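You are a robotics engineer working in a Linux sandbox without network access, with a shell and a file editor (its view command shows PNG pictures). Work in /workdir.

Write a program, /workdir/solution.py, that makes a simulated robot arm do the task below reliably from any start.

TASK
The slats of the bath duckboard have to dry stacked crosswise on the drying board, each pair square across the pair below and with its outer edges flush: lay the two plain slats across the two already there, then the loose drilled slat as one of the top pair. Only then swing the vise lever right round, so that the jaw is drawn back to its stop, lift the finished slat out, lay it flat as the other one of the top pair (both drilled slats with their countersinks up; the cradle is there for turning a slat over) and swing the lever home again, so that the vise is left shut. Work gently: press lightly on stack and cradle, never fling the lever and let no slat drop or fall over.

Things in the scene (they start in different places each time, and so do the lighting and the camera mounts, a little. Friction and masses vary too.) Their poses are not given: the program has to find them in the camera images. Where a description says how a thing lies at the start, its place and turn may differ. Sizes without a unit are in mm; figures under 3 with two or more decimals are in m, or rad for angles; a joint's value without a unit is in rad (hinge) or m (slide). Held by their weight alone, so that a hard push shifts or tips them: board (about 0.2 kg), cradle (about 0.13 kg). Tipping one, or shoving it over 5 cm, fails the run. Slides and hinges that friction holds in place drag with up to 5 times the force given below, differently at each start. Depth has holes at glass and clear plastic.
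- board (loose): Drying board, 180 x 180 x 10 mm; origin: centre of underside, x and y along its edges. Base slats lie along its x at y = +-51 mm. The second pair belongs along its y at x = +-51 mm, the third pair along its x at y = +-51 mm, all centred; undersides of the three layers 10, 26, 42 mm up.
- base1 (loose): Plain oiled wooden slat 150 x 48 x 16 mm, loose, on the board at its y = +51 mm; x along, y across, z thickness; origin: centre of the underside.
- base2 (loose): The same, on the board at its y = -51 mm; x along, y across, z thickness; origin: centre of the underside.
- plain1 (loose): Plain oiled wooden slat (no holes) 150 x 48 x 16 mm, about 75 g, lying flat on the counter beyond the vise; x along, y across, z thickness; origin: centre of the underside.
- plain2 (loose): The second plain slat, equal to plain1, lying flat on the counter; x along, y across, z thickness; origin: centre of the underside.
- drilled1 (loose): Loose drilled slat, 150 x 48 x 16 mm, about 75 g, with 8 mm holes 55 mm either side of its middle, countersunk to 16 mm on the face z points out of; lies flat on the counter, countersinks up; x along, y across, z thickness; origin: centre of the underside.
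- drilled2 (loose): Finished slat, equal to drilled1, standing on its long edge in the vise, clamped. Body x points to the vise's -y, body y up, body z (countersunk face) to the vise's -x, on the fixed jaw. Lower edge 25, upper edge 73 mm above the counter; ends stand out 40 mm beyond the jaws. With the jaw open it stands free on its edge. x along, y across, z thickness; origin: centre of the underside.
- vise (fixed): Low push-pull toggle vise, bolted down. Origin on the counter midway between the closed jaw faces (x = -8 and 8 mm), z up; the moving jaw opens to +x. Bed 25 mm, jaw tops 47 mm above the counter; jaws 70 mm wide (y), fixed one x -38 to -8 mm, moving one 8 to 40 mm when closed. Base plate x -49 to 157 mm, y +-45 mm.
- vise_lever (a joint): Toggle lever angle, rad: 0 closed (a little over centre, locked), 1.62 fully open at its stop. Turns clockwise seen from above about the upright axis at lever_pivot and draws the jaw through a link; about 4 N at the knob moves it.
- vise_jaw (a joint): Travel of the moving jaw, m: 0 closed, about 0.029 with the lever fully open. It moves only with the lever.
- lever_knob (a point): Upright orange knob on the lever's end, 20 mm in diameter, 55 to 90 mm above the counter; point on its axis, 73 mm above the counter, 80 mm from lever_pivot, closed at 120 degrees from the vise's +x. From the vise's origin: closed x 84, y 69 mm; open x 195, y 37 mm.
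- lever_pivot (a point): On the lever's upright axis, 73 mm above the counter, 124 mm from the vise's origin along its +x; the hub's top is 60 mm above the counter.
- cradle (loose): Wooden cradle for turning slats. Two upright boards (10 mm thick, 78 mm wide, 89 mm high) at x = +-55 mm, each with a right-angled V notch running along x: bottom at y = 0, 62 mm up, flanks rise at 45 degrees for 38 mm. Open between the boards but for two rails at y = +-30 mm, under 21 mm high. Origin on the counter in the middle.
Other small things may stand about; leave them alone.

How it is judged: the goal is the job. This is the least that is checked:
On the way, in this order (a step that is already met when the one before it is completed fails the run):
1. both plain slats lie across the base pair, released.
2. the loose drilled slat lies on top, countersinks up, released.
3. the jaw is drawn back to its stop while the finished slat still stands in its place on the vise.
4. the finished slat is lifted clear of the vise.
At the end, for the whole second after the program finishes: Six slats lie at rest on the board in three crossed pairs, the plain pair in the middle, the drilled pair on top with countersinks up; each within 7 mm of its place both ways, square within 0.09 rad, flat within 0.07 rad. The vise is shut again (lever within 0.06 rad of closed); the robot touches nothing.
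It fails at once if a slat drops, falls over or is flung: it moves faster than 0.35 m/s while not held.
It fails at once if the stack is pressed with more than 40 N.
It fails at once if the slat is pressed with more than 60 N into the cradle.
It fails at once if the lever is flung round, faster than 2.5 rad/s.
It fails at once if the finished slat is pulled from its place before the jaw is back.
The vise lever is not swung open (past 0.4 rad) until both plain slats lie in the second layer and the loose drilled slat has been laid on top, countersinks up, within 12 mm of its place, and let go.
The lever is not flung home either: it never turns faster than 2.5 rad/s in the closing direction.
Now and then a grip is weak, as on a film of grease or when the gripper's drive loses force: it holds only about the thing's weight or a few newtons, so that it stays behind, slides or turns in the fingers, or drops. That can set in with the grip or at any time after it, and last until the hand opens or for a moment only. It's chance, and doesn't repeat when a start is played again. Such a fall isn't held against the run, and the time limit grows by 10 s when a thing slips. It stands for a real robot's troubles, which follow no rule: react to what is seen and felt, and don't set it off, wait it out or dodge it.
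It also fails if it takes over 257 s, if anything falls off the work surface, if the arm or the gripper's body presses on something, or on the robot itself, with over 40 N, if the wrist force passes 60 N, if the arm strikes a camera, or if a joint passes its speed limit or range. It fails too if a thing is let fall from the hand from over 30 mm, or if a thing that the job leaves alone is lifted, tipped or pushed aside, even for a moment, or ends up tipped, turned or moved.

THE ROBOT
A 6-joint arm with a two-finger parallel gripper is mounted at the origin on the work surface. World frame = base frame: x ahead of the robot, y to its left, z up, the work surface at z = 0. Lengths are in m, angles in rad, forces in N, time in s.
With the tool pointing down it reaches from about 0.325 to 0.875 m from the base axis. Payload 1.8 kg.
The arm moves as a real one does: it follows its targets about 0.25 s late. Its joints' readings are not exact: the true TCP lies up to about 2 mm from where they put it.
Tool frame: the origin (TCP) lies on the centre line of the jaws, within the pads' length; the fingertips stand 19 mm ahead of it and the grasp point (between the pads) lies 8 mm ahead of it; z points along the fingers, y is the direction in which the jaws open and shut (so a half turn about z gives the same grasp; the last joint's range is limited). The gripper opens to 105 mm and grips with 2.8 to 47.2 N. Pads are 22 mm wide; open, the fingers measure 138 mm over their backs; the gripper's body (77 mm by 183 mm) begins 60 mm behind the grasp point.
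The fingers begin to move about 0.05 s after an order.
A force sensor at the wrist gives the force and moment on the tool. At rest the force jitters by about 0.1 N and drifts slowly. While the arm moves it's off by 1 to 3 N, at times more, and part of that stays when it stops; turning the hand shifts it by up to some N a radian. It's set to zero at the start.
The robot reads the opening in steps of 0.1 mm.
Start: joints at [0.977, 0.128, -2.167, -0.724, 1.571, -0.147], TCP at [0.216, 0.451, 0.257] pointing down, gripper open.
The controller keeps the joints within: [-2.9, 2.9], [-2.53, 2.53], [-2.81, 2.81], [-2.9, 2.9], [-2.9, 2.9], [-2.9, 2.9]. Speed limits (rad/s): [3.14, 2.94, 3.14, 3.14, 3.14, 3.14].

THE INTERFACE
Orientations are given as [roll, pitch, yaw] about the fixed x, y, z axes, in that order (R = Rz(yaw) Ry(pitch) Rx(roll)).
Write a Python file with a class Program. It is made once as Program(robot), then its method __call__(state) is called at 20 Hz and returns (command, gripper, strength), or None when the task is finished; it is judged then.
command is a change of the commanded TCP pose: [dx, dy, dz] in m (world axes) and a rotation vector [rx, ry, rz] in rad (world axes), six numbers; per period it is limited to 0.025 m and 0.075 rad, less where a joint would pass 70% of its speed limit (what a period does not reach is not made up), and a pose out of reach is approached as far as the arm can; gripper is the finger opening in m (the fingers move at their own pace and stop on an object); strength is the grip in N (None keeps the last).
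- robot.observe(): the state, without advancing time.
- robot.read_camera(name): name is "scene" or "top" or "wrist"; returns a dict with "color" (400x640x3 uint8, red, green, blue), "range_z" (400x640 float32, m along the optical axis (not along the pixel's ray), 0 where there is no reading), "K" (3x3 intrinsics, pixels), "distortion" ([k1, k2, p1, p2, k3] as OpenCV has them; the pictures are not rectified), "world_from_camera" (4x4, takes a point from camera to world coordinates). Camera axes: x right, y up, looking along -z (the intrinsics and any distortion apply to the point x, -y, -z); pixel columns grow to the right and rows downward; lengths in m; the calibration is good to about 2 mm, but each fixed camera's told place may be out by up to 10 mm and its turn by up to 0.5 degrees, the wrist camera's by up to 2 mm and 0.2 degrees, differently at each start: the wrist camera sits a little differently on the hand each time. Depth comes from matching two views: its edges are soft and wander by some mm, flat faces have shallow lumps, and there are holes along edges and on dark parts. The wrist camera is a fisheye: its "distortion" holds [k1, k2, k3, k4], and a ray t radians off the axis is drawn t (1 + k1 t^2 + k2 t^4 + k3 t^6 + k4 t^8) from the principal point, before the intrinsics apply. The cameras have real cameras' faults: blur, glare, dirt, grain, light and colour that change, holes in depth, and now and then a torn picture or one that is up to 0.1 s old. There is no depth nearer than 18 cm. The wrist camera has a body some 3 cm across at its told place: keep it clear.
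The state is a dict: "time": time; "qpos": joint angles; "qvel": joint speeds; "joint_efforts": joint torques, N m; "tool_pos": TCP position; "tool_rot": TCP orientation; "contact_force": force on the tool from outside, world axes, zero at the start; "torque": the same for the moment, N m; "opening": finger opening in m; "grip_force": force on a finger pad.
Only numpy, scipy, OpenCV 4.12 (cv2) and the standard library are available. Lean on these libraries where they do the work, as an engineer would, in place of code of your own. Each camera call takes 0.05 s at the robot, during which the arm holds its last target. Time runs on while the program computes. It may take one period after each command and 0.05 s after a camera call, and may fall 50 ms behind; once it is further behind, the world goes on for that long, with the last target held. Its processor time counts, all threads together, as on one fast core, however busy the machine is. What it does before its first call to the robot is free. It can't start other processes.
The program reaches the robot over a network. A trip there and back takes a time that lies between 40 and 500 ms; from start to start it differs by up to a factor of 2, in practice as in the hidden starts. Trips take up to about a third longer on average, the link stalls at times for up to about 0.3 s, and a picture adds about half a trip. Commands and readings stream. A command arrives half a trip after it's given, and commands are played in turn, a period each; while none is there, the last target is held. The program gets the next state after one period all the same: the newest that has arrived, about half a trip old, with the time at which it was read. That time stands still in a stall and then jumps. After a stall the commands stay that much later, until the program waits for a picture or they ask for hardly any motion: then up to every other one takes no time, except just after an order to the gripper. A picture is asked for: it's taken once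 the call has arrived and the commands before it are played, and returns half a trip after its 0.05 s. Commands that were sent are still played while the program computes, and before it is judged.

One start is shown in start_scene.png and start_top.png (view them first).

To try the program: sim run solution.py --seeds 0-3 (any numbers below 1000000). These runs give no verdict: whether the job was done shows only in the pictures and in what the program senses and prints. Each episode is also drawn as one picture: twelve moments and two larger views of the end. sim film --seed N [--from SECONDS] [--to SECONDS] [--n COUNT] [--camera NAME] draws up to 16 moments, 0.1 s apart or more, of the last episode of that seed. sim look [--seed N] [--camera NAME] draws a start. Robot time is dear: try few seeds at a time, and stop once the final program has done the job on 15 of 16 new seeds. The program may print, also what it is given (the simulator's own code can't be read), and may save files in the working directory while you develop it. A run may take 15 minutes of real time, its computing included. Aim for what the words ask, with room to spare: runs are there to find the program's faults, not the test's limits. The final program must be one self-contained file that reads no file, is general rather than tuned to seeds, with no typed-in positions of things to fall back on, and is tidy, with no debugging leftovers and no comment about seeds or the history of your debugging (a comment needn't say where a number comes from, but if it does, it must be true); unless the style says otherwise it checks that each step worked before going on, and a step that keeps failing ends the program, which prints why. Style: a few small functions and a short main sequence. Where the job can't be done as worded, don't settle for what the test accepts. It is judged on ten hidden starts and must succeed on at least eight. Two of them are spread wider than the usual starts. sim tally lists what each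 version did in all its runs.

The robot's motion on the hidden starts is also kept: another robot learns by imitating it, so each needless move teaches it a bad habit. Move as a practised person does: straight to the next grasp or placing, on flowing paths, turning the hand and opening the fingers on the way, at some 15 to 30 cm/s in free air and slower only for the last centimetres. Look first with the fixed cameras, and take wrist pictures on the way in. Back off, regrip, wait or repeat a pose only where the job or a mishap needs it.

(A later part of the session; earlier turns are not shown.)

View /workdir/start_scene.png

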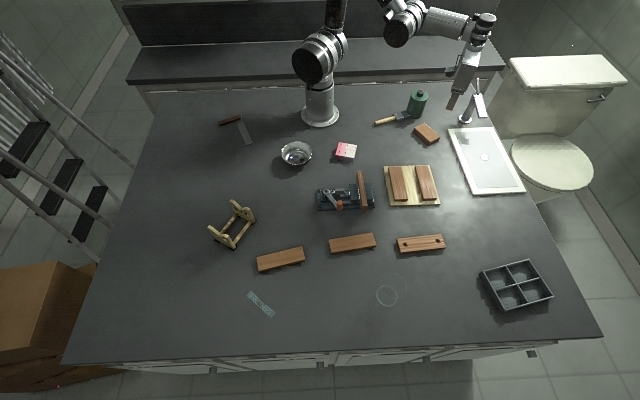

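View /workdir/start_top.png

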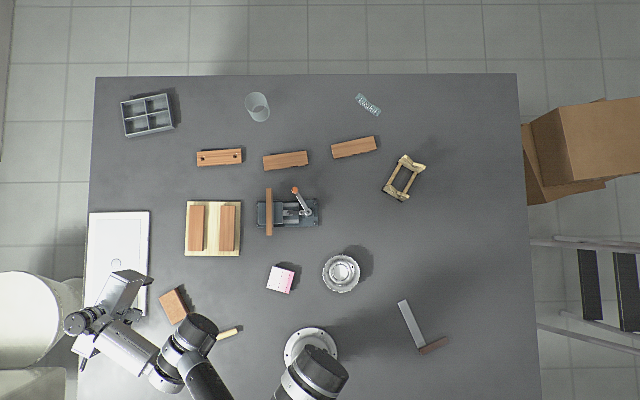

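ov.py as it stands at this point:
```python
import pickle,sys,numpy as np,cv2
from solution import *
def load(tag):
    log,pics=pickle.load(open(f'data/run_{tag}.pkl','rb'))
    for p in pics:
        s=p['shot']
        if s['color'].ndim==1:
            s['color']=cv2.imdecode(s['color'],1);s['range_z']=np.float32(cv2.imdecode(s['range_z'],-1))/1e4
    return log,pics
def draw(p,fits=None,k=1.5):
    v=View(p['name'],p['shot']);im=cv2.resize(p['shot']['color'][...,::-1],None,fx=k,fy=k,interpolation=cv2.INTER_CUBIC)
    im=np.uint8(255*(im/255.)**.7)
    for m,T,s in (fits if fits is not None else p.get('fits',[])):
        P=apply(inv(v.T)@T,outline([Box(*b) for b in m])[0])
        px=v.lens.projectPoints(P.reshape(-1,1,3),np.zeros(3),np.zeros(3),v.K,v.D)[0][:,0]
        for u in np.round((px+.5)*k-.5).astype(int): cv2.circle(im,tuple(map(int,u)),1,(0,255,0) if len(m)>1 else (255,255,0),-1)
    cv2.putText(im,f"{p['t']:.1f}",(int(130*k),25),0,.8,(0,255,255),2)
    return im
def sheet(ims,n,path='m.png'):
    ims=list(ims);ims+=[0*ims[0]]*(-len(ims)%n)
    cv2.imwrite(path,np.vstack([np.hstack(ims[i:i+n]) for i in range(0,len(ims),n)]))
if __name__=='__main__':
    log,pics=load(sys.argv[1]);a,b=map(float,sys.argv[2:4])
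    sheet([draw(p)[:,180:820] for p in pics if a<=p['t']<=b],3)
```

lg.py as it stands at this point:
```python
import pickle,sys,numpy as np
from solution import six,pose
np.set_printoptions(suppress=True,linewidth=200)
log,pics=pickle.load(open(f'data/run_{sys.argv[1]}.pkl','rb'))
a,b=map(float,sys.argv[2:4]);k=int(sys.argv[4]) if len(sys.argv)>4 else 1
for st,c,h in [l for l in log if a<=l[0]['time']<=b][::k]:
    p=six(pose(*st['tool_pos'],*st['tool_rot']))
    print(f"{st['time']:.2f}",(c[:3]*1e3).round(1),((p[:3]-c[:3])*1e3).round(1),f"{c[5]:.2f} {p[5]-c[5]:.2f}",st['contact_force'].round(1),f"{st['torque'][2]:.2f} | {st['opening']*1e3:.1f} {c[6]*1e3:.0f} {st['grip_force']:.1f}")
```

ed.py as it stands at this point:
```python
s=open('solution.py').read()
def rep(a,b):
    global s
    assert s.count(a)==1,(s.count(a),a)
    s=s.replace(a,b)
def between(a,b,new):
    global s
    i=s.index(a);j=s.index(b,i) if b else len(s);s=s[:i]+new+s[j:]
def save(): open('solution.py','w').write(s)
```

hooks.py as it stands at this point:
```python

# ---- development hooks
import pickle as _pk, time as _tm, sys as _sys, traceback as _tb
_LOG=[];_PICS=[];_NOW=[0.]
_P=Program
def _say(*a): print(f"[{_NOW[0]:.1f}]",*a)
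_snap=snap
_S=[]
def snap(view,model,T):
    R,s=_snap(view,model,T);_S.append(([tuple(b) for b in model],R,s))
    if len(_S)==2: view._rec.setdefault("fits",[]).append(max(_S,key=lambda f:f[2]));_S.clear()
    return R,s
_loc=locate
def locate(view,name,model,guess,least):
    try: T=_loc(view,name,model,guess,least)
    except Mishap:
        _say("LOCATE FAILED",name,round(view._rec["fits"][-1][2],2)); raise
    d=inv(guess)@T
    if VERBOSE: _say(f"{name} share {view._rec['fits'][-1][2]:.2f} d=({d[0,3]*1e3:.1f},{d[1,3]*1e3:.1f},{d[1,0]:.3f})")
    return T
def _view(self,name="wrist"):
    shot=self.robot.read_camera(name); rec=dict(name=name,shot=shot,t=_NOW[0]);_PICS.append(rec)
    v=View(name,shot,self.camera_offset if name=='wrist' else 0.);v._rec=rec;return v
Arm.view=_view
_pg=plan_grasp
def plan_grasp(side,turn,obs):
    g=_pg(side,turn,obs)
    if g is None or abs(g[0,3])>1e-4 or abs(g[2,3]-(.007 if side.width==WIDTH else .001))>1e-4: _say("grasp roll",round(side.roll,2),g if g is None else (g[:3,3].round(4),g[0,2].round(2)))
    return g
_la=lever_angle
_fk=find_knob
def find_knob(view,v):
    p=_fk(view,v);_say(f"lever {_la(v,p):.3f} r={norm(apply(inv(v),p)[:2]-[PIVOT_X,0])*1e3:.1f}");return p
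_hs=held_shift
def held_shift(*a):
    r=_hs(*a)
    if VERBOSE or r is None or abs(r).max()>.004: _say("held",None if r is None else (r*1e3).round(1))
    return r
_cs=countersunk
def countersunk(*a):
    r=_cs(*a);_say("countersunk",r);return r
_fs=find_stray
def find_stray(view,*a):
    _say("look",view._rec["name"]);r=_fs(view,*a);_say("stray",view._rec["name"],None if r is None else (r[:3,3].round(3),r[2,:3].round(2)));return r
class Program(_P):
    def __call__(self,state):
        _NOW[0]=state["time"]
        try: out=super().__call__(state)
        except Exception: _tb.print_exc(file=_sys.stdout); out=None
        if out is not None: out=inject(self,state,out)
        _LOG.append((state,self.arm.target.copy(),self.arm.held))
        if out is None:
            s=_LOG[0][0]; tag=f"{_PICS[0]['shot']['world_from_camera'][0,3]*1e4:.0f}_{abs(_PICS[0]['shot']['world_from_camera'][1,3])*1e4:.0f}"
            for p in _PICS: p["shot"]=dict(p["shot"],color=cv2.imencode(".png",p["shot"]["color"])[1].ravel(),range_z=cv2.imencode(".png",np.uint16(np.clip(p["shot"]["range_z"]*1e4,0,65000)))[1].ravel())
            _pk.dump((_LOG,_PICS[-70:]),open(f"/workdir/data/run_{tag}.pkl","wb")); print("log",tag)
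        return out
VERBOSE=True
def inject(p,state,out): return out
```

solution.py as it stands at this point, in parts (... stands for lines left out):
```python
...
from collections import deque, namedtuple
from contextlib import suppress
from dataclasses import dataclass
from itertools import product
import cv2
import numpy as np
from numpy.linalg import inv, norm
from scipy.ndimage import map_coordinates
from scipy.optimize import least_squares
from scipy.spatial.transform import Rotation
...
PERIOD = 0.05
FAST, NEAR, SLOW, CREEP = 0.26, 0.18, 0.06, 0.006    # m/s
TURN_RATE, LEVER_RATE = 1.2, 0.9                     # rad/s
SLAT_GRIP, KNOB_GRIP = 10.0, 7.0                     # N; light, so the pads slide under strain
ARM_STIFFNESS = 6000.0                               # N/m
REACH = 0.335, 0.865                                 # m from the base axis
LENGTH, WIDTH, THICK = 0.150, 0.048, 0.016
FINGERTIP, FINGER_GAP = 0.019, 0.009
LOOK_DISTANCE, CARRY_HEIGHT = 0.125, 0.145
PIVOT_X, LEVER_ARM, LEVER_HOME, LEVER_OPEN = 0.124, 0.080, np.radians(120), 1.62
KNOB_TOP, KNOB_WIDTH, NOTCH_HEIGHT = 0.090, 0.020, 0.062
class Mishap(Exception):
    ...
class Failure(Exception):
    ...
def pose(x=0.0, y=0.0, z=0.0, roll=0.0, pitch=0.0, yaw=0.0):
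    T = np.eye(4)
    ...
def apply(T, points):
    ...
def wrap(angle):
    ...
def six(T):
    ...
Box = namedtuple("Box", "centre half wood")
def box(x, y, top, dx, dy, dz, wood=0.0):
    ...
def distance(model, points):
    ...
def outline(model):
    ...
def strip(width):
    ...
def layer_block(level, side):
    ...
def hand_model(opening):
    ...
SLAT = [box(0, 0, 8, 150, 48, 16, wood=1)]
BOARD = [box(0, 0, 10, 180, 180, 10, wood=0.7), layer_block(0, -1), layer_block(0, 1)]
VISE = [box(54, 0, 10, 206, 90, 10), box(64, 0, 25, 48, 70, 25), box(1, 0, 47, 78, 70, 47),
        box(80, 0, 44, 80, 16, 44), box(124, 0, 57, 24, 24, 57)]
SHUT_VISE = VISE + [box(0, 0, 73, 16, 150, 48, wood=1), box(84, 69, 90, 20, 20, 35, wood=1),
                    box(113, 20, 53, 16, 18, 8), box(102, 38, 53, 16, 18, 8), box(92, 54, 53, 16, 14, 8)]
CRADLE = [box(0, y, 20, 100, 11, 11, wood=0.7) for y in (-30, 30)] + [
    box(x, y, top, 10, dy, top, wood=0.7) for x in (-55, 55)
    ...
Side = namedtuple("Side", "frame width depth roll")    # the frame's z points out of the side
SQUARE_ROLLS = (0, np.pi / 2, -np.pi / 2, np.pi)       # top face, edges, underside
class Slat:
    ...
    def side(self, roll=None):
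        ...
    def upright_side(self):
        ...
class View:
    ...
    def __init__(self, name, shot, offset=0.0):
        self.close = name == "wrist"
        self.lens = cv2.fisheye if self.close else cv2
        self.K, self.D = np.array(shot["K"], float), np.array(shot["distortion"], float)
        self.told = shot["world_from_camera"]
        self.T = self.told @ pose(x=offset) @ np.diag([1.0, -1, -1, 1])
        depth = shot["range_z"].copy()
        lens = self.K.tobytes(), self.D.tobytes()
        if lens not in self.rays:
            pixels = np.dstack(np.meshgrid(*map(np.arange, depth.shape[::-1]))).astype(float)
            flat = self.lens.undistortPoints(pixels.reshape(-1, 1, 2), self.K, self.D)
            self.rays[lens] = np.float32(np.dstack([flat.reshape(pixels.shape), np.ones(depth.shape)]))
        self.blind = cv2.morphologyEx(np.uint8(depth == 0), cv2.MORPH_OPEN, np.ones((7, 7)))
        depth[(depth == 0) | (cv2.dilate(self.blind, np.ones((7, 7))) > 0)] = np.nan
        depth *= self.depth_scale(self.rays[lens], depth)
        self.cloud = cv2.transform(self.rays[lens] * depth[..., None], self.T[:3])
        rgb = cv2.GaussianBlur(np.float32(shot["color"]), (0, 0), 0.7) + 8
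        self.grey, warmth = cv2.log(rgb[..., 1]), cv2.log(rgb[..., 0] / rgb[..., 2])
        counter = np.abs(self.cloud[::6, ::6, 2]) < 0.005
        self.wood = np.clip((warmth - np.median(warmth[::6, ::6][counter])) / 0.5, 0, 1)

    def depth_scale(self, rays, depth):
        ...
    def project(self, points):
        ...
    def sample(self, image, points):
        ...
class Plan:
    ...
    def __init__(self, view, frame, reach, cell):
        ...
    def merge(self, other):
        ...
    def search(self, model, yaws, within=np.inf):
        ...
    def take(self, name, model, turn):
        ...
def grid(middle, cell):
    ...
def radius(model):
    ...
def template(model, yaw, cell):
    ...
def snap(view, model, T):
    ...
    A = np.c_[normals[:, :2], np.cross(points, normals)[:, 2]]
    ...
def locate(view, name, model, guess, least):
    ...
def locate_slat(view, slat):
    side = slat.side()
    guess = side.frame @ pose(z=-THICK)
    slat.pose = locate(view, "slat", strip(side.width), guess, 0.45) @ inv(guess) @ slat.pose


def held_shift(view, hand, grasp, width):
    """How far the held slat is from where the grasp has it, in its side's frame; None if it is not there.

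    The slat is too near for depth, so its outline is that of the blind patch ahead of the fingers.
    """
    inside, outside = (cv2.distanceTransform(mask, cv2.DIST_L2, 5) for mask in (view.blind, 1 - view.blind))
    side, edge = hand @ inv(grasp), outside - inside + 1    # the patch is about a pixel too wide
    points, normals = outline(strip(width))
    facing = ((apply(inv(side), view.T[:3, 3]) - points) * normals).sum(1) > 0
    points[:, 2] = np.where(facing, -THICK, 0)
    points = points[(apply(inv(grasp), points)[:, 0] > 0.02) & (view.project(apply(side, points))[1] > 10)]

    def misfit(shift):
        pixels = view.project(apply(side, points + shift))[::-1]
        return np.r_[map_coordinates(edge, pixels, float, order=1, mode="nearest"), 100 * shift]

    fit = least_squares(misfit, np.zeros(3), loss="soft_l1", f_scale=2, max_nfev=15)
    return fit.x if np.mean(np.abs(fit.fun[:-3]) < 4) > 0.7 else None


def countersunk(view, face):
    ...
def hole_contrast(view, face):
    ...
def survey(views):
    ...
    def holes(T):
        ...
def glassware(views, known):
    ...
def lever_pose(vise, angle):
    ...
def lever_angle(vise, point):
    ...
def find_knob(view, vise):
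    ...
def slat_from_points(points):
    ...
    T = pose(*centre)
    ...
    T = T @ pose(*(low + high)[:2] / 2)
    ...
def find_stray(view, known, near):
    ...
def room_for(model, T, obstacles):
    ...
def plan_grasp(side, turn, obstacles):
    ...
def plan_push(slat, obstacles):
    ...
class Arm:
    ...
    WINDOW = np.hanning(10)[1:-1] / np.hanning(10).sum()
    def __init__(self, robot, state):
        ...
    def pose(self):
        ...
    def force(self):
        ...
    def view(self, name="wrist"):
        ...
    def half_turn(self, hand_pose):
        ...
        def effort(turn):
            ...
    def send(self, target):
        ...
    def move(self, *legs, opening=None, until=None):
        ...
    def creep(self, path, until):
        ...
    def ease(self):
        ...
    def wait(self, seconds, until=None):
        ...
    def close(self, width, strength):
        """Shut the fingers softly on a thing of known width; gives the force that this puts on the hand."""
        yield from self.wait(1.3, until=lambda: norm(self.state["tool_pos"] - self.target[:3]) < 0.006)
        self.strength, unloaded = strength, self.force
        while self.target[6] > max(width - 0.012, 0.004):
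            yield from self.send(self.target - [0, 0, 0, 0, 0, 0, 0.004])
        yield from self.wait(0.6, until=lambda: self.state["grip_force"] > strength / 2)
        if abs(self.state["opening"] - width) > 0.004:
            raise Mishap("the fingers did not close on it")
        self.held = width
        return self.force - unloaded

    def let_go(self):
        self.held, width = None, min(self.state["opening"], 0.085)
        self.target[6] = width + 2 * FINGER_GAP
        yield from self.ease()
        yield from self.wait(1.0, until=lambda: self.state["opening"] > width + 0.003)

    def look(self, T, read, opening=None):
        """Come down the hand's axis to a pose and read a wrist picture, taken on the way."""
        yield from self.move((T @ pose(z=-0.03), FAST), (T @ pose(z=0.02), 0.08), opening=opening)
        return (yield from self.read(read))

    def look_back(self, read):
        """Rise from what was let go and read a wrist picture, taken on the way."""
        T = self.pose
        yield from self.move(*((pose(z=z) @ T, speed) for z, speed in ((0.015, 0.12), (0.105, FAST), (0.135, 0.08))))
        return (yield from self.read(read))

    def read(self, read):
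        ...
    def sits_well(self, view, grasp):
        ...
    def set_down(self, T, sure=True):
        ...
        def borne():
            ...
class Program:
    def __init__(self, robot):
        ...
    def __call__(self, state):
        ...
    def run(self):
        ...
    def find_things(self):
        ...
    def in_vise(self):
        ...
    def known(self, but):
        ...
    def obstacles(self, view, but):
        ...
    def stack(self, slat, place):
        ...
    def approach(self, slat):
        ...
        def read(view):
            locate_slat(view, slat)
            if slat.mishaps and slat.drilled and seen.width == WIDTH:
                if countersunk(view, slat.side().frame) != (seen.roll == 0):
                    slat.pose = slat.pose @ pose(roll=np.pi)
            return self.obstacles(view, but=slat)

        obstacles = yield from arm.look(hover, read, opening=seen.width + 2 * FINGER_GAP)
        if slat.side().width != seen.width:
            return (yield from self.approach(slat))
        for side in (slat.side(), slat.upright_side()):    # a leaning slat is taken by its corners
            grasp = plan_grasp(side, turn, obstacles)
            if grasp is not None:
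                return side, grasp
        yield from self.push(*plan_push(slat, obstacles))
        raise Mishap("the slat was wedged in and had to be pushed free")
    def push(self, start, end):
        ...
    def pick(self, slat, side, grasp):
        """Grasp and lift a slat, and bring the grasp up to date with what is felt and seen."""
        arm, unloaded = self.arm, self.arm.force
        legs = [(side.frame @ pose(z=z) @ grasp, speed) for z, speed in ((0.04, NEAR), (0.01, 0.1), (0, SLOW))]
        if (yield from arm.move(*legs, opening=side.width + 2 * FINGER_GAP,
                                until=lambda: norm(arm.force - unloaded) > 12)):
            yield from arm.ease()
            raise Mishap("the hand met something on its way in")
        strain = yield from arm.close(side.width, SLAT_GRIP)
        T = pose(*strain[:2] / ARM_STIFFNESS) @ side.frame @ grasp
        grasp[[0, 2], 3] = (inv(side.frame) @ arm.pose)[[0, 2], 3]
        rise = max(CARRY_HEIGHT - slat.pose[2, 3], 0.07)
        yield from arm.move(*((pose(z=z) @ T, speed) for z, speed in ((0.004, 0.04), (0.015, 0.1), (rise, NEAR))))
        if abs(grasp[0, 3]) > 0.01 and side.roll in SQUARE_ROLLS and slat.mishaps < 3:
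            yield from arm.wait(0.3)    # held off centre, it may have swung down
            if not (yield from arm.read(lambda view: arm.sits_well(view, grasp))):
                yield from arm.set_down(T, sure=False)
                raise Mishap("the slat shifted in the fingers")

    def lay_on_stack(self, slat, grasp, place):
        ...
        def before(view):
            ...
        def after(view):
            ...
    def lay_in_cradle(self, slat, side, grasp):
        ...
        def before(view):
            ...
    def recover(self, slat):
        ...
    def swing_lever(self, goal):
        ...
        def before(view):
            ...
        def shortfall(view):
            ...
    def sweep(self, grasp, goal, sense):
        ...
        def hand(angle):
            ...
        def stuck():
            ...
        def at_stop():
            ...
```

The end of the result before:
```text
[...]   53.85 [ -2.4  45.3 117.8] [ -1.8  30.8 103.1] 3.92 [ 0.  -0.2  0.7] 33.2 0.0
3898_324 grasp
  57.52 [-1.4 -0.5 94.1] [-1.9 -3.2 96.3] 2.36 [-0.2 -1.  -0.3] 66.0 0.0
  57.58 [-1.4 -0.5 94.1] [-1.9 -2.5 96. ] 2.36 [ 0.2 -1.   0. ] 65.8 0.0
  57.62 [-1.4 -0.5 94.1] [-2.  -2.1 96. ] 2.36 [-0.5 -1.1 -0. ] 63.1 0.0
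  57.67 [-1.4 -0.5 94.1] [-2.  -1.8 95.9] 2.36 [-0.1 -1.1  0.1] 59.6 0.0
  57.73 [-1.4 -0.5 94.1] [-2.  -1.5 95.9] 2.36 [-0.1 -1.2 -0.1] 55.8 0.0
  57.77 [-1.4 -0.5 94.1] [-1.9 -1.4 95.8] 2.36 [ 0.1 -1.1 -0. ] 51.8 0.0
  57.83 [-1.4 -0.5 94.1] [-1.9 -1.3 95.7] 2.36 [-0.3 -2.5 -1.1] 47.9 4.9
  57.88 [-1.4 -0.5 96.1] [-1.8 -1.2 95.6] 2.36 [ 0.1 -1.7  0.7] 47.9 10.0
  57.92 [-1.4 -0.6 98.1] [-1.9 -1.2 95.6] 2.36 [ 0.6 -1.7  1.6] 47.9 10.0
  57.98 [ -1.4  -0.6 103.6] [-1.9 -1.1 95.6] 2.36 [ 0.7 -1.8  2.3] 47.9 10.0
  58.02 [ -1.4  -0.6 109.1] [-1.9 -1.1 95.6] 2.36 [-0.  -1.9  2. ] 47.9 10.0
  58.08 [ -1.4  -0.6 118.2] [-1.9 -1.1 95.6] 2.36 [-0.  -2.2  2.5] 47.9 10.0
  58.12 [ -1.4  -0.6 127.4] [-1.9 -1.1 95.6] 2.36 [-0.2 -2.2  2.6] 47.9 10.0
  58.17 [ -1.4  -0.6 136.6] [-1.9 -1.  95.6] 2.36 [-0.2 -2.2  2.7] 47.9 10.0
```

```bash
cd /workdir && cat > t15.py <<'E'
from ov import *
log,pics=load('3778_169')
print([(p['name'],round(p['t'],2)) for p in pics])
ims=[]
for p in pics[2:8]:
    im=draw(p,k=1);v=View('wrist',p['shot']);im[(v.blind>0)&(np.indices(v.blind.shape).sum(0)%6==0)]=(255,0,0);ims.append(im)
sheet(ims,3)
E
python t15.py; python lg.py 3778_169 2 9 4
```

View /workdir/m.png

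```text
[('top', 0.0), ('scene', 0.0), ('wrist', 4.35), ('wrist', 7.42)]
2.00 [392.6 231.1 223. ] [-80.9 106.9  19.9] 1.23 -0.05 [-0.3 -0.1  1. ] 0.01 | 92.4 90 0.0
2.20 [424.8 191.2 216.9] [-80.5 106.9  22. ] 1.25 -0.05 [ 0.5 -0.6  0.4] 0.01 | 89.5 87 0.0
2.40 [456.9 151.3 210.7] [-79.9 107.   24.6] 1.27 -0.05 [ 0.1 -0.2 -0.6] 0.01 | 86.8 84 0.0
2.60 [489.1 111.4 204.6] [-83.5 105.5  20.6] 1.29 -0.05 [-0.6  1.9 -0.5] 0.00 | 84.0 81 0.0
2.80 [521.3  71.5 198.5] [-84.3 105.4  19.9] 1.31 -0.05 [-0.2  0.2  0.1] 0.00 | 81.1 79 0.0
3.00 [553.4  31.6 192.4] [-84.3 105.6  20.1] 1.33 -0.05 [0.4 0.9 0. ] 0.02 | 78.4 76 0.0
3.20 [585.6  -8.3 186.3] [-84.1 105.7  20.5] 1.35 -0.05 [-0.3 -0.6  0.1] 0.01 | 75.5 73 0.0
3.40 [617.8 -48.2 180.2] [-82.3 105.8  22.5] 1.37 -0.05 [-0.2  0.3 -0. ] 0.01 | 72.7 70 0.0
3.60 [649.9 -88.1 174.1] [-81.8 105.6  23.1] 1.39 -0.05 [-0.2  0.5  1.3] 0.01 | 69.8 67 0.0
3.80 [ 666.  -108.   162.7] [-65.6  85.5  28.7] 1.40 -0.04 [ 0.5 -0.2 -0.7] 0.02 | 67.1 66 0.0
4.00 [ 666. -108.  146.] [-33.5  45.7  39.4] 1.40 -0.02 [-0.6 -0.6 -0.9] 0.02 | 66.0 66 0.0
4.20 [ 666.  -108.   129.3] [-9.  14.1 47. ] 1.40 -0.01 [ 0.4 -0.5  0.9] 0.01 | 66.0 66 0.0
4.53 [ 663.7 -119.6  108.7] [ 1.2 13.6 37.8] 1.39 0.01 [ 0.1 -0.1 -0.5] 0.01 | 66.0 66 0.0
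4.72 [ 659.1 -142.9   84.2] [ 7.7 35.6 52.9] 1.37 0.03 [0. 0. 0.] 0.01 | 66.0 66 0.0
4.92 [ 655.6 -160.4   60.8] [13.1 47.8 63.6] 1.35 0.04 [-1.1 -0.1 -0.7] 0.01 | 66.0 66 0.0
5.12 [ 655.6 -160.4   40.8] [11.  30.8 62.2] 1.35 0.03 [4.  1.2 5.6] -0.03 | 66.0 66 0.3
5.33 [ 655.6 -160.4   25.8] [ 2.3 11.  49.1] 1.35 0.01 [-1.3  0.1  1.1] 0.02 | 66.0 66 0.0
5.53 [ 655.6 -160.4   25.8] [-0.5  2.  26.8] 1.35 -0.00 [0.2 0.2 0. ] 0.00 | 66.0 66 0.0
5.72 [ 655.6 -160.4   25.8] [-0.1  1.3 10. ] 1.35 -0.00 [-0.2  1.1  0.1] 0.01 | 66.0 66 0.0
5.92 [ 655.6 -160.4   25.8] [0.1 1.  2.5] 1.35 0.00 [-0.   0.6  0. ] 0.00 | 66.0 54 0.0
6.12 [ 655.6 -160.4   25.8] [0.6 0.5 1.9] 1.35 0.00 [-0.1  0.3  0.3] 0.01 | 52.4 38 0.0
6.33 [ 655.5 -160.3   35.3] [ 0.8  0.2 -7.7] 1.35 0.00 [-0.3  0.4  2.7] 0.05 | 47.9 34 10.0
6.53 [ 655.5 -160.3   66.9] [  0.9   0.2 -39.4] 1.35 0.00 [-0.3  0.3  3.6] 0.05 | 47.9 34 10.0
6.72 [ 655.5 -160.3  101.8] [  0.6   0.3 -73.8] 1.35 0.00 [ 0.4  0.  -0.8] 0.00 | 47.9 34 10.0
6.92 [ 655.5 -160.3  136.6] [  2.5  -0.6 -86. ] 1.35 0.00 [ 0.8 -0.1 -1.2] -0.01 | 47.9 34 10.0
7.12 [ 655.5 -160.3  162.8] [  3.2  -1.  -77. ] 1.35 0.00 [-0.7  0.4  0.5] 0.01 | 47.9 34 10.0
7.33 [ 655.5 -160.3  162.8] [  0.4   0.4 -45.5] 1.35 0.00 [ 1.2 -0.4 -0.1] -0.00 | 47.9 34 10.0
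7.65 [ 655.5 -160.3  156.8] [-0.1  0.7  1.7] 1.35 0.00 [ 0.1 -0.2  0.1] 0.01 | 47.9 34 10.0
7.85 [ 655.5 -160.3  148.8] [-0.3  0.7 12.4] 1.35 -0.00 [ 0.   0.3 -0.7] 0.01 | 47.9 34 10.0
8.05 [ 655.5 -160.3  140.8] [-0.2  0.7 20.5] 1.35 -0.00 [ 0.2  0.1 -0.9] 0.00 | 47.9 34 10.0
8.25 [ 655.5 -160.3  132.8] [ 2.  -0.3 26.9] 1.35 0.00 [-0.1 -0.2 -0.3] 0.01 | 47.9 34 10.0
8.45 [ 655.5 -160.3  124.8] [ 2.3 -0.5 24.1] 1.35 0.00 [ 0.1 -0.2  0.1] 0.00 | 47.9 34 10.0
8.65 [ 655.5 -160.3  116.8] [ 0.9  0.2 22.1] 1.35 0.00 [ 0.3  0.1 -1.1] 0.00 | 47.9 34 10.0
8.85 [ 655.5 -160.3  108.8] [ 0.6  0.3 21.8] 1.35 0.00 [-0.3  0.  -0.7] 0.00 | 47.9 34 10.0
```

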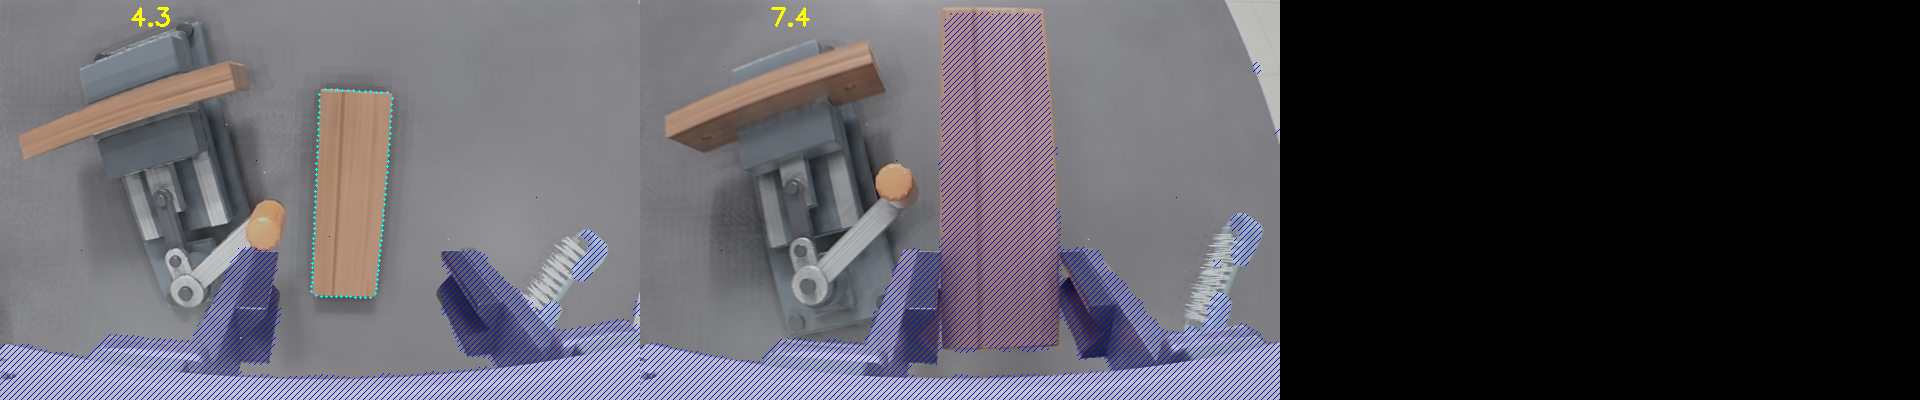

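```bash
cd /workdir && cat > t16.py <<'E'
from ov import *
np.set_printoptions(precision=4,suppress=True)
log,pics=load('3778_169')
v0=View('wrist',pics[2]['shot']);S=pics[2]['fits'][0][1]@pose(z=THICK)
st=[l[0] for l in log if l[0]['time']>6.25][0];H=pose(*st['tool_pos'],*st['tool_rot'])
grasp=inv(S)@H;print(grasp)
st=log[-1][0]
v=View('wrist',pics[3]['shot'])
H0=pose(*log[0][0]['tool_pos'],*log[0][0]['tool_rot'])
# mount from a slow moment
st=[l[0] for l in log if l[0]['time']>7.5][0];Hs=pose(*st['tool_pos'],*st['tool_rot'])
mount=inv(Hs)@v.told;print(mount)
mount[:3,3]=[.075,0,-.116+0] if 0 else mount[:3,3]
for dz in (0,):
    hand=v.told@inv(mount);grasp[1,3]=0
    print(held_shift(v,hand,grasp,WIDTH))
    side=hand@inv(grasp)
    im=draw(pics[3],[([tuple(b) for b in strip(WIDTH)],side@pose(z=-THICK),0)],2.5)
    print(apply(inv(v.T)@side,[[.075,0,0],[-.075,0,0]]))
cv2.imwrite('m.png',im)
E
python t16.py; python lg.py 3778_169 7.3 7.8
```

View /workdir/m.png

```text
[[ 0.9204  0.      0.391  -0.0519]
 [ 0.0007 -1.     -0.0017 -0.0006]
 [ 0.391   0.0018 -0.9204  0.0115]
 [ 0.      0.      0.      1.    ]]
[[-0.0018  0.9627  0.2705  0.0685]
 [ 1.      0.0008  0.0035 -0.0159]
 [ 0.0032  0.2705 -0.9627 -0.1221]
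 [ 0.      0.      0.      1.    ]]
[ 0.0051 -0.     -0.027 ]
[[ 0.0164 -0.0915  0.1636]
 [ 0.0165  0.0573  0.1445]]
7.33 [ 655.5 -160.3  162.8] [  0.4   0.4 -45.5] 1.35 0.00 [ 1.2 -0.4 -0.1] -0.00 | 47.9 34 10.0
7.38 [ 655.5 -160.3  162.8] [ -0.8   1.  -38.1] 1.35 -0.00 [ 1.2 -0.  -1.3] 0.03 | 47.9 34 10.0
7.42 [ 655.5 -160.3  160.8] [ -1.2   1.2 -28.3] 1.35 -0.00 [ 0.   0.7 -0.6] 0.02 | 47.9 34 10.0
7.60 [ 655.5 -160.3  158.8] [-0.3  0.8 -3.6] 1.35 0.00 [ 0.1 -0.5 -0.1] 0.01 | 47.9 34 10.0
7.65 [ 655.5 -160.3  156.8] [-0.1  0.7  1.7] 1.35 0.00 [ 0.1 -0.2  0.1] 0.01 | 47.9 34 10.0
7.70 [ 655.5 -160.3  154.8] [-0.   0.6  5.5] 1.35 0.00 [-0.1 -0.4 -0.5] -0.01 | 47.9 34 10.0
7.75 [ 655.5 -160.3  152.8] [-0.1  0.7  8.2] 1.35 0.00 [ 0.2  0.1 -0.5] 0.00 | 47.9 34 10.0
7.80 [ 655.5 -160.3  150.8] [-0.2  0.7 10.4] 1.35 -0.00 [ 0.2  0.2 -0.5] 0.01 | 47.9 34 10.0
```

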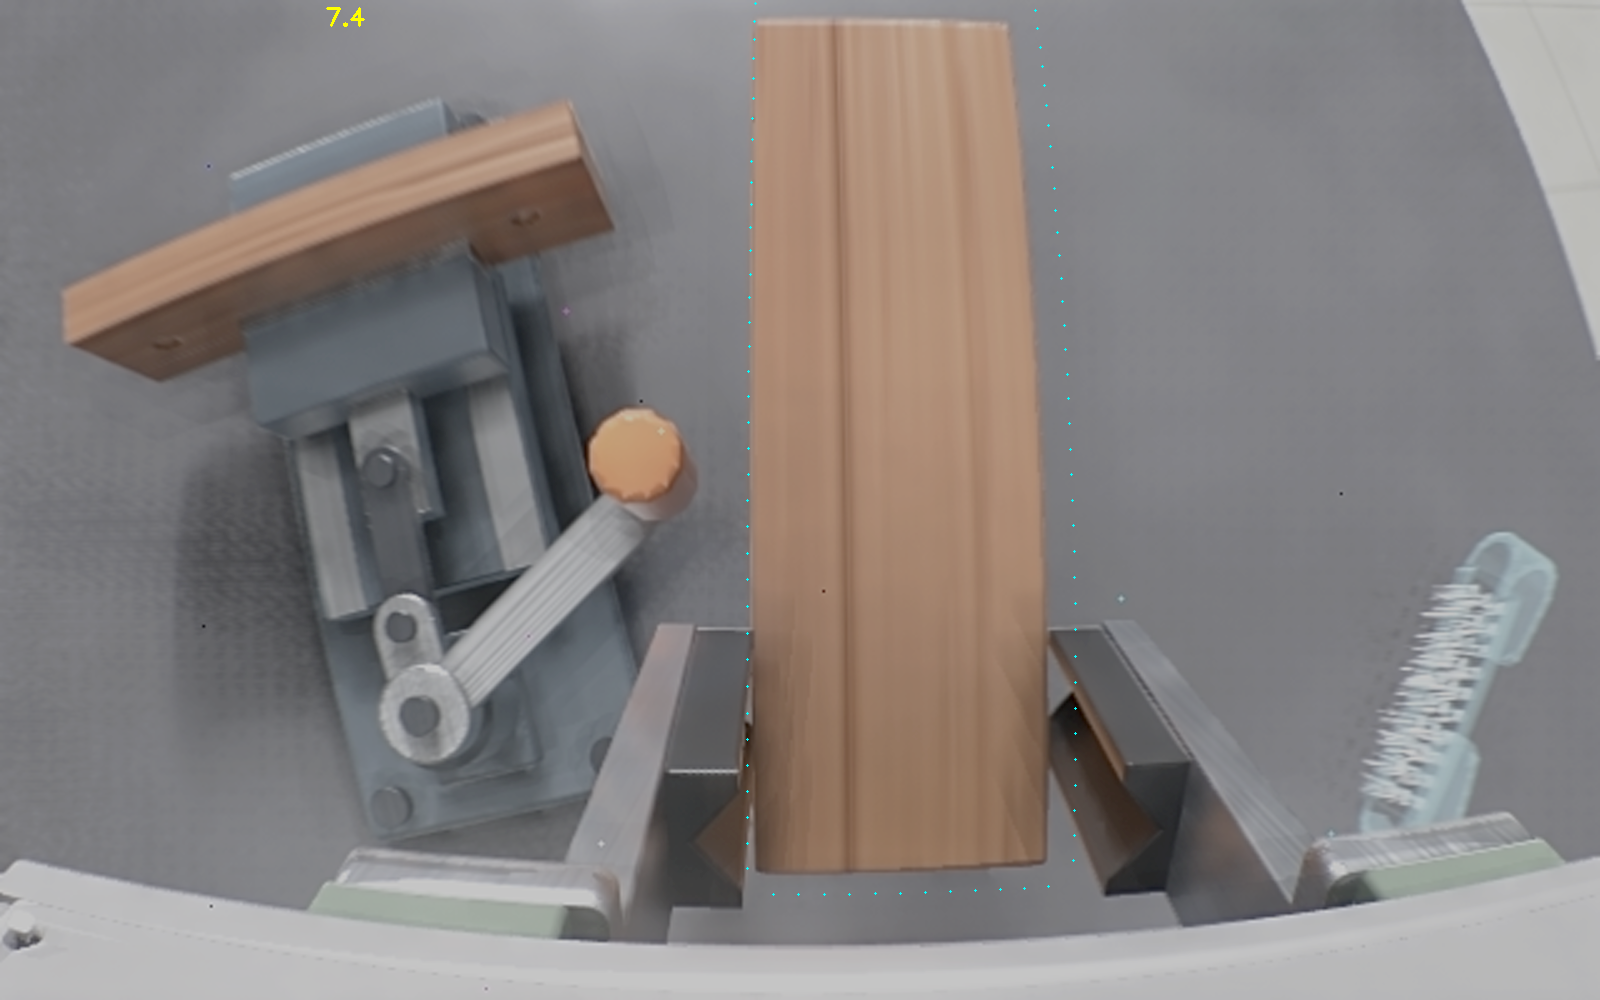

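```bash
cd /workdir && python - <<'E'
s=open('t16.py').read()
s=s.replace("mount=inv(Hs)@v.told;","l2,p2=load('3886_129');st=l2[-1][0];mount=inv(pose(*st['tool_pos'],*st['tool_rot']))@p2[-1]['shot']['world_from_camera'];")
open('t16.py','w').write(s)
E
python t16.py
```

View /workdir/m.png

```text
[[ 0.9204  0.      0.391  -0.0519]
 [ 0.0007 -1.     -0.0017 -0.0006]
 [ 0.391   0.0018 -0.9204  0.0115]
 [ 0.      0.      0.      1.    ]]
[[-0.0008  0.9625  0.2711  0.0743]
 [ 1.      0.0007  0.0007 -0.0155]
 [ 0.0004  0.2711 -0.9625 -0.1354]
 [ 0.      0.      0.      1.    ]]
[ 0.0012 -0.001  -0.0123]
[[ 0.0155 -0.0897  0.178 ]
 [ 0.0156  0.0591  0.159 ]]
```

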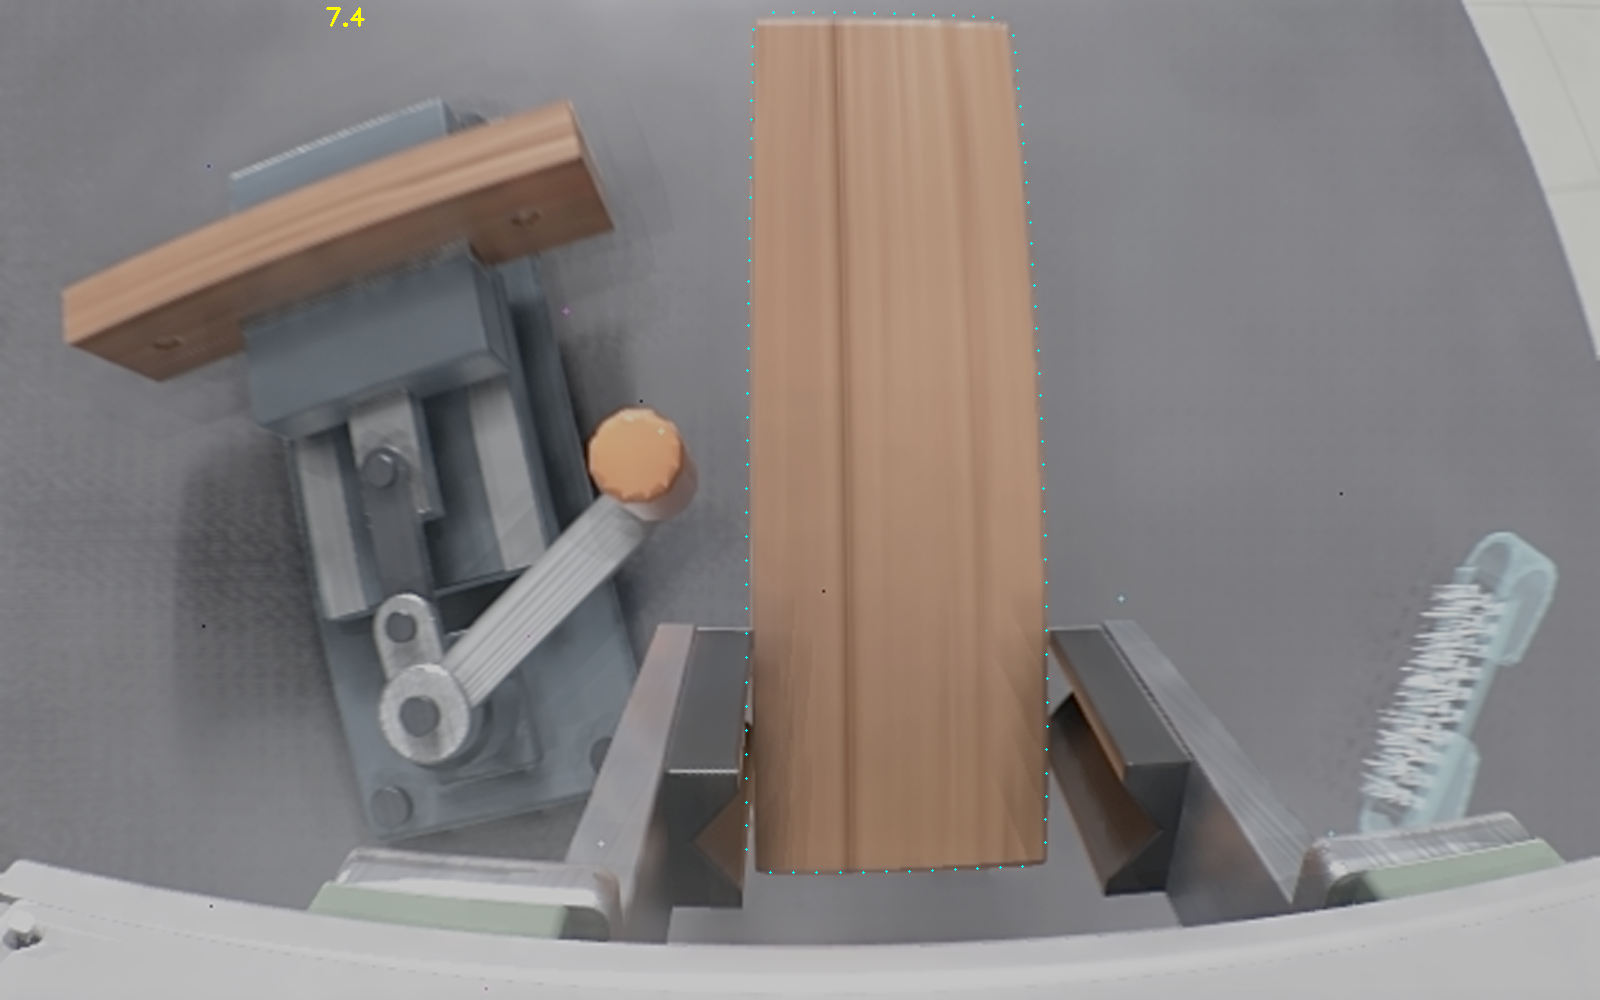

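```bash
cd /workdir && cp solution.py v12.py && python - <<'E'
from ed import *
rep('''        depth = shot["range_z"].copy()
''','''        self.range, depth = shot["range_z"], shot["range_z"].copy()
''')
rep('''    guess = side.frame @ pose(z=-THICK)
    slat.pose = locate(view, "slat", strip(side.width), guess, 0.45) @ inv(guess) @ slat.pose
''','''    start = guess = side.frame @ pose(z=-THICK)
    if side.frame[2, 2] < 0.95:    # a sloping side that is out of place is out of its plane too
        heights = apply(inv(side.frame), view.sample(view.cloud, apply(side.frame, grid([12, 1], 0.004))))[..., 2]
        start = guess @ pose(z=np.median(np.r_[0, heights[np.abs(heights) < 0.012]]))
    slat.pose = locate(view, "slat", strip(side.width), start, 0.45) @ inv(guess) @ slat.pose
''')
between('''    The slat is too near for depth''','''    facing =''','''    Its outline is that of the patch ahead of the fingers that is near, or too near for depth.
    """
    side, (points, normals) = hand @ inv(grasp), outline(strip(width))
''')
rep('''[1] > 10)]

''','''[1] > 10)]
    limit = apply(inv(view.T) @ side, points)[:, 2].mean() + 0.035
    near = cv2.morphologyEx(np.uint8(view.range < limit), cv2.MORPH_OPEN, np.ones((7, 7)))
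    inside, outside = (cv2.distanceTransform(mask, cv2.DIST_L2, 5) for mask in (near, 1 - near))
    edge = outside - inside + 1    # the patch is about a pixel too wide

''')
save()
E
cat > t17.py <<'E'
from ov import *
import v12
np.set_printoptions(precision=1,suppress=True)
l2,p2=load('3886_129');st=l2[-1][0];mount=inv(pose(*st['tool_pos'],*st['tool_rot']))@p2[-1]['shot']['world_from_camera']
f=lambda r:None if r is None else r*1e3
for tag in ('3778_169','3886_129','3851_389','3649_500','3898_324'):
    log,pics=load(tag);t=np.array([l[0]['time'] for l in log])
    for p in pics[2:]:
        h=log[min(np.searchsorted(t,p['t']),len(t)-1)-1][2]
        if h not in (WIDTH,THICK): continue
        g=pose(z=.007 if h==WIDTH else .001,roll=np.pi)
        if tag=='3778_169': g=pose(-.0519,0,.0115,roll=np.pi,pitch=-.402)
        v=View('wrist',p['shot']);H=v.told@inv(mount)
        print(tag,round(p['t'],1),h,f(v12.held_shift(v,H,g,h)),f(held_shift(v,H,g,h)))
E
python t17.py
```

```text
3778_169 7.4 0.048 [  1.2  -0.9 -12.4] [ 1.4  0.  -0.9]
3886_129 15.0 0.016 [0.1 0.9 4.2] [0.1 0.9 4.2]
3851_389 8.8 0.048 [ -1.8  -0.2 -10.1] [ -1.8  -0.2 -10.1]
3851_389 19.7 0.048 [-2.4  0.3 -5. ] [-2.4  0.3 -5. ]
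3851_389 27.9 0.048 [-1.5 -0.7 -6.8] [-1.5 -0.7 -6.8]
3851_389 43.9 0.016 [-1.1  0.3 -2. ] [-1.1  0.3 -2. ]
3851_389 54.2 0.048 [ 0.9  0.3 -3.2] [ 0.9  0.3 -3.2]
3649_500 7.0 0.048 [ 1.1 -1.8 -4.1] [ 1.1 -1.8 -4.1]
3649_500 18.9 0.048 [-0.8 -1.4 -0.9] [-0.8 -1.4 -0.9]
3649_500 28.3 0.048 [-0.2 -1.2  1.8] [-0.2 -1.2  1.8]
3649_500 44.9 0.016 [-0.3 -1.2 -2.3] [-0.3 -1.2 -2.3]
3649_500 55.1 0.048 [ 0.8 -1.8 -1.9] [ 0.8 -1.8 -1.9]
3898_324 7.0 0.048 [-1.2 -0.1 -5.8] [-1.2 -0.1 -5.8]
3898_324 24.4 0.048 [-1.  -0.1 -5.5] [-1.  -0.1 -5.5]
3898_324 34.1 0.048 [0.1 0.2 4.3] [0.1 0.2 4.3]
3898_324 51.1 0.016 [-0.1 -0.2 -3.3] [-0.1 -0.2 -3.3]
3898_324 61.3 0.048 [-0.3 -0.2 -4.8] [-0.3 -0.2 -4.8]
```

```bash
cd /workdir && python - <<'E'
from ed import *
rep("edge = outside - inside + 1    # the patch is about a pixel too wide","edge = outside - inside + 0.5    # the patch is a little too wide")
rep('''        yield from self.wait(0.6, until=lambda: self.state["grip_force"] > strength / 2)
        if abs(self.state["opening"] - width) > 0.004:
''','''        yield from self.wait(0.6, until=lambda: self.state["grip_force"] > strength / 2)
        for _ in range(3):    # where one finger is held back, the hand gives way until the other one touches
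            yield from self.wait(0.15, until=lambda: self.state["opening"] < width + 0.002)
            gap, jaws = self.state["opening"] - width, self.pose[:3, 1]
            push = (self.force - unloaded) @ jaws
            if 0.002 < gap < 2 * FINGER_GAP and abs(push) > 2:
                self.target[:3] += np.sign(push) * gap / 2 * jaws
                yield from self.wait(0.7, until=lambda: self.state["opening"] < width + 0.002)
        if abs(self.state["opening"] - width) > 0.004:
''')
rep('''        T = pose(*strain[:2] / ARM_STIFFNESS) @ side.frame @ grasp
''','''        T = pose(*strain[:2] / ARM_STIFFNESS) @ pose(*arm.target[:6])
''')
rep('''        legs = [(side.frame @ pose(z=z) @ grasp, speed) for z, speed in ((0.04, NEAR), (0.01, 0.1), (0, SLOW))]
''','''        legs = [(side.frame @ grasp @ pose(z=-z), speed) for z, speed in ((0.04, NEAR), (0.01, 0.1), (0, SLOW))]
''')
rep('''            if grasp is not None:
                return side, grasp
''','''            if grasp is not None:
                yield from arm.line_up(side.frame @ grasp, obstacles)
                return side, grasp
''')
rep('''    def look_back(self, read):
''','''    def line_up(self, T, obstacles):
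        """Get onto the axis of a grasp while still high, if the direct way in passes close to something."""
        way = np.linspace(self.target[:6], six(T @ pose(z=-0.04)), 5)
        if min(room_for(hand_model(self.target[6]), pose(*point), obstacles) for point in way) < 0.012:
            back = (0.135 - T[2, 3]) / -T[2, 2]
            yield from self.move((T @ pose(z=-back), NEAR), (T @ pose(z=0.025 - back), SLOW))

    def look_back(self, read):
''')
save()
E
python - <<'E'
s=open('/workdir/hooks.py').read()
a=s.index('_snap=snap');b=s.index('def _view')
s=s[:a]+'''_snap=snap
_S=[]
def snap(view,model,T):
    R,s=_snap(view,model,T);_S.append(([tuple(b) for b in model],R,s));return R,s
_loc=locate
def locate(view,name,model,guess,least):
    _S.clear()
    try: T=_loc(view,name,model,guess,least)
    except Mishap:
        view._rec.setdefault("fits",[]).append(max(_S,key=lambda f:f[2]))
        _say("LOCATE FAILED",name,round(view._rec["fits"][-1][2],2)); raise
    view._rec.setdefault("fits",[]).append(max(_S,key=lambda f:f[2]))
    d=inv(guess)@T
    if VERBOSE: _say(f"{name} share {view._rec['fits'][-1][2]:.2f} d=({d[0,3]*1e3:.1f},{d[1,3]*1e3:.1f},{d[1,0]:.3f})")
    return T
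_lu=Arm.line_up
def _line_up(self,T,o):
    n=0
    for c in _lu(self,T,o): n+=1; yield c
    if n: _say("lined up",n)
Arm.line_up=_line_up
'''+s[b:]
open('/workdir/hooks.py','w').write(s)
E
cd /workdir; cat solution.py hooks.py > dev.py; sim run dev.py --seeds 101,103
```

```text
seed 101: ran (101.93 s, 1.39 s of it while the program computed)
  peaks (forces smoothed over 0.04 s; joint_speed as a share of its limit): {'wrist_N': 17.1, 'joint_speed': 0.66}
  printed:
    [3.9] slat share 1.00 d=(-0.7,0.1,-0.052)
    [8.8] board share 0.58 d=(-1.7,6.8,0.036)
    [8.8] held [-0.1  0.6  0.2]
    [11.7] board share 0.55 d=(0.1,0.4,-0.000)
    [11.7] slat share 1.00 d=(-0.1,-0.4,0.002)
    [14.7] slat share 1.00 d=(7.0,2.5,-0.013)
    [20.1] board share 0.30 d=(-0.0,-0.6,0.001)
    [20.1] held [-0.7  0.   0.5]
    [22.9] board share 0.45 d=(0.1,0.1,-0.000)
    [22.9] slat share 1.00 d=(-0.0,-1.2,-0.001)
    [24.4] slat share 1.00 d=(3.6,-0.8,0.029)
    [28.6] board share 0.23 d=(-1.2,0.9,0.001)
    [28.6] held [0.5 0.1 4. ]
    [31.8] board share 0.38 d=(0.1,0.1,-0.000)
    [31.8] slat share 0.99 d=(0.5,0.7,0.000)
    [34.2] vise share 0.53 d=(-4.6,2.6,-0.040)
    [34.2] lever -0.004 r=81.5
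    [39.6] lever 1.612 r=80.3
    [41.3] slat share 0.89 d=(0.7,-0.7,-0.008)
    [45.3] cradle share 0.53 d=(0.7,-3.7,0.009)
    [45.3] held [-0.8 -0.5  5.1]
    [50.2] slat share 0.81 d=(0.1,-1.9,0.002)
    [50.2] grasp roll 0 (array([0.0074, 0.    , 0.0098]), np.float64(-0.39))
    Trying again: the fingers did not close on it.
    [55.2] look wrist
    [55.2] stray wrist (array([ 0.43 , -0.245,  0.085]), array([-0.01,  0.71,  0.71]))
    [56.6] slat share 0.80 d=(2.0,-1.4,0.018)
    [56.6] countersunk True
    [56.6] grasp roll 0 (array([0.0074, 0.    , 0.0098]), np.float64(-0.39))
    Trying again: the fingers did not close on it.
    [61.7] look wrist
    [61.7] stray wrist (array([ 0.431, -0.246,  0.085]), array([-0.04,  0.69,  0.72]))
    [63.0] slat share 0.81 d=(3.6,-1.6,0.052)
    [63.0] countersunk True
    [63.0] grasp roll 0 (array([0.0074, 0.    , 0.0098]), np.float64(-0.39))
    Trying again: the fingers did not close on it.
    [68.0] look wrist
    [68.0] stray wrist (array([ 0.432, -0.247,  0.085]), array([-0.05,  0.69,  0.72]))
    [69.4] slat share 0.75 d=(5.0,-1.6,0.082)
    [69.4] countersunk True
    [69.4] grasp roll 0 (array([0.0074, 0.    , 0.0098]), np.float64(-0.39))
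    Trying again: the fingers did not close on it.
    [74.4] look wrist
    [74.4] stray wrist (array([ 0.435, -0.249,  0.085]), array([-0.04,  0.7 ,  0.72]))
    [75.8] slat share 0.80 d=(8.6,-0.8,0.068)
    [75.8] countersunk True
    [75.8] grasp roll 0 (array([0.0074, 0.    , 0.0098]), np.float64(-0.39))
    Trying again: the fingers did not close on it.
    [80.8] look wrist
    [80.8] stray wrist (array([ 0.433, -0.248,  0.085]), array([-0.04,  0.7 ,  0.71]))
    [82.2] slat share 0.68 d=(6.7,-1.4,0.058)
    [82.2] countersunk True
    [82.2] grasp roll 0 (array([0.0074, 0.    , 0.0098]), np.float64(-0.39))
    Trying again: the fingers did not close on it.
    [87.2] look wrist
    [87.2] stray wrist (array([ 0.433, -0.248,  0.085]), array([-0.02,  0.69,  0.72]))
    [88.7] slat share 0.73 d=(6.7,-1.5,0.032)
    [88.7] countersunk True
    [88.7] grasp roll 0 (array([0.0074, 0.    , 0.0098]), np.float64(-0.39))
    Trying again: the fingers did not close on it.
    [93.7] look wrist
    [93.7] stray wrist (array([ 0.432, -0.247,  0.085]), array([-0.02,  0.71,  0.7 ]))
    [95.1] slat share 0.65 d=(5.8,-1.6,0.025)
    [95.1] countersunk True
    [95.1] grasp roll 0 (array([0.0074, 0.    , 0.0098]), np.float64(-0.39))
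    Trying again: the fingers did not close on it.
    [100.1] look wrist
    [100.1] stray wrist (array([ 0.431, -0.246,  0.085]), array([-0.02,  0.7 ,  0.71]))
    Stopped: a slat could not be brought to its place.
    log 3886_129
seed 103: ran (72.98 s, 0.69 s of it while the program computed)
  peaks (forces smoothed over 0.04 s; joint_speed as a share of its limit): {'wrist_N': 19.27, 'joint_speed': 0.47}
  printed:
    [4.2] slat share 1.00 d=(-1.0,-1.3,-0.044)
    [4.2] grasp roll 0 (array([-0.0524,  0.    ,  0.0098]), np.float64(0.39))
    [5.4] lined up 19
    [8.2] held [-0.4  0.1 -0.1]
    [10.8] board share 0.47 d=(2.2,3.0,-0.048)
    [10.8] held [ 0.8  0.1 -3. ]
    [13.7] board share 0.59 d=(-0.2,-0.0,-0.001)
    [13.7] slat share 1.00 d=(-0.3,-1.7,0.006)
    [16.9] slat share 1.00 d=(0.2,-0.2,0.084)
    [23.0] board share 0.34 d=(-0.2,0.6,0.007)
    [23.0] held [-0.7 -0.6 -0.3]
    [26.0] board share 0.44 d=(-0.8,0.1,-0.005)
    [26.0] slat share 0.98 d=(0.3,-2.0,0.008)
    [27.7] slat share 1.00 d=(-2.1,-1.6,-0.036)
    [31.9] board share 0.25 d=(-1.1,0.5,-0.000)
    [31.9] held [0.6 0.3 2.8]
    [34.8] board share 0.37 d=(0.2,-0.1,0.004)
    [34.8] slat share 1.00 d=(0.4,0.2,-0.001)
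    [37.1] vise share 0.50 d=(-2.6,-2.7,0.043)
    [37.1] lever 0.001 r=81.7
    [42.6] lever 1.605 r=81.3
    [44.4] slat share 0.88 d=(4.2,-1.0,0.002)
    [49.1] cradle share 0.54 d=(-1.7,-2.5,0.069)
    [49.1] held [-1.2 -0.5  8.9]
    [54.0] slat share 0.83 d=(-0.3,-1.6,-0.004)
    [59.8] board share 0.24 d=(-0.0,-0.2,-0.000)
    [59.8] held [-0.8  0.3 -0.2]
    [62.6] board share 0.31 d=(-0.1,0.2,0.003)
    [62.6] slat share 0.99 d=(-1.6,-0.9,-0.003)
    [65.7] lever 1.605 r=80.5
    [71.0] lever -0.005 r=82.2
    Done: the slats are stacked and the vise is shut.
    log 3778_169
seed 101 drawn, picture: /workdir/pics/film_42_101.png
seed 103 drawn, picture: /workdir/pics/film_42_103.png
2 run
```

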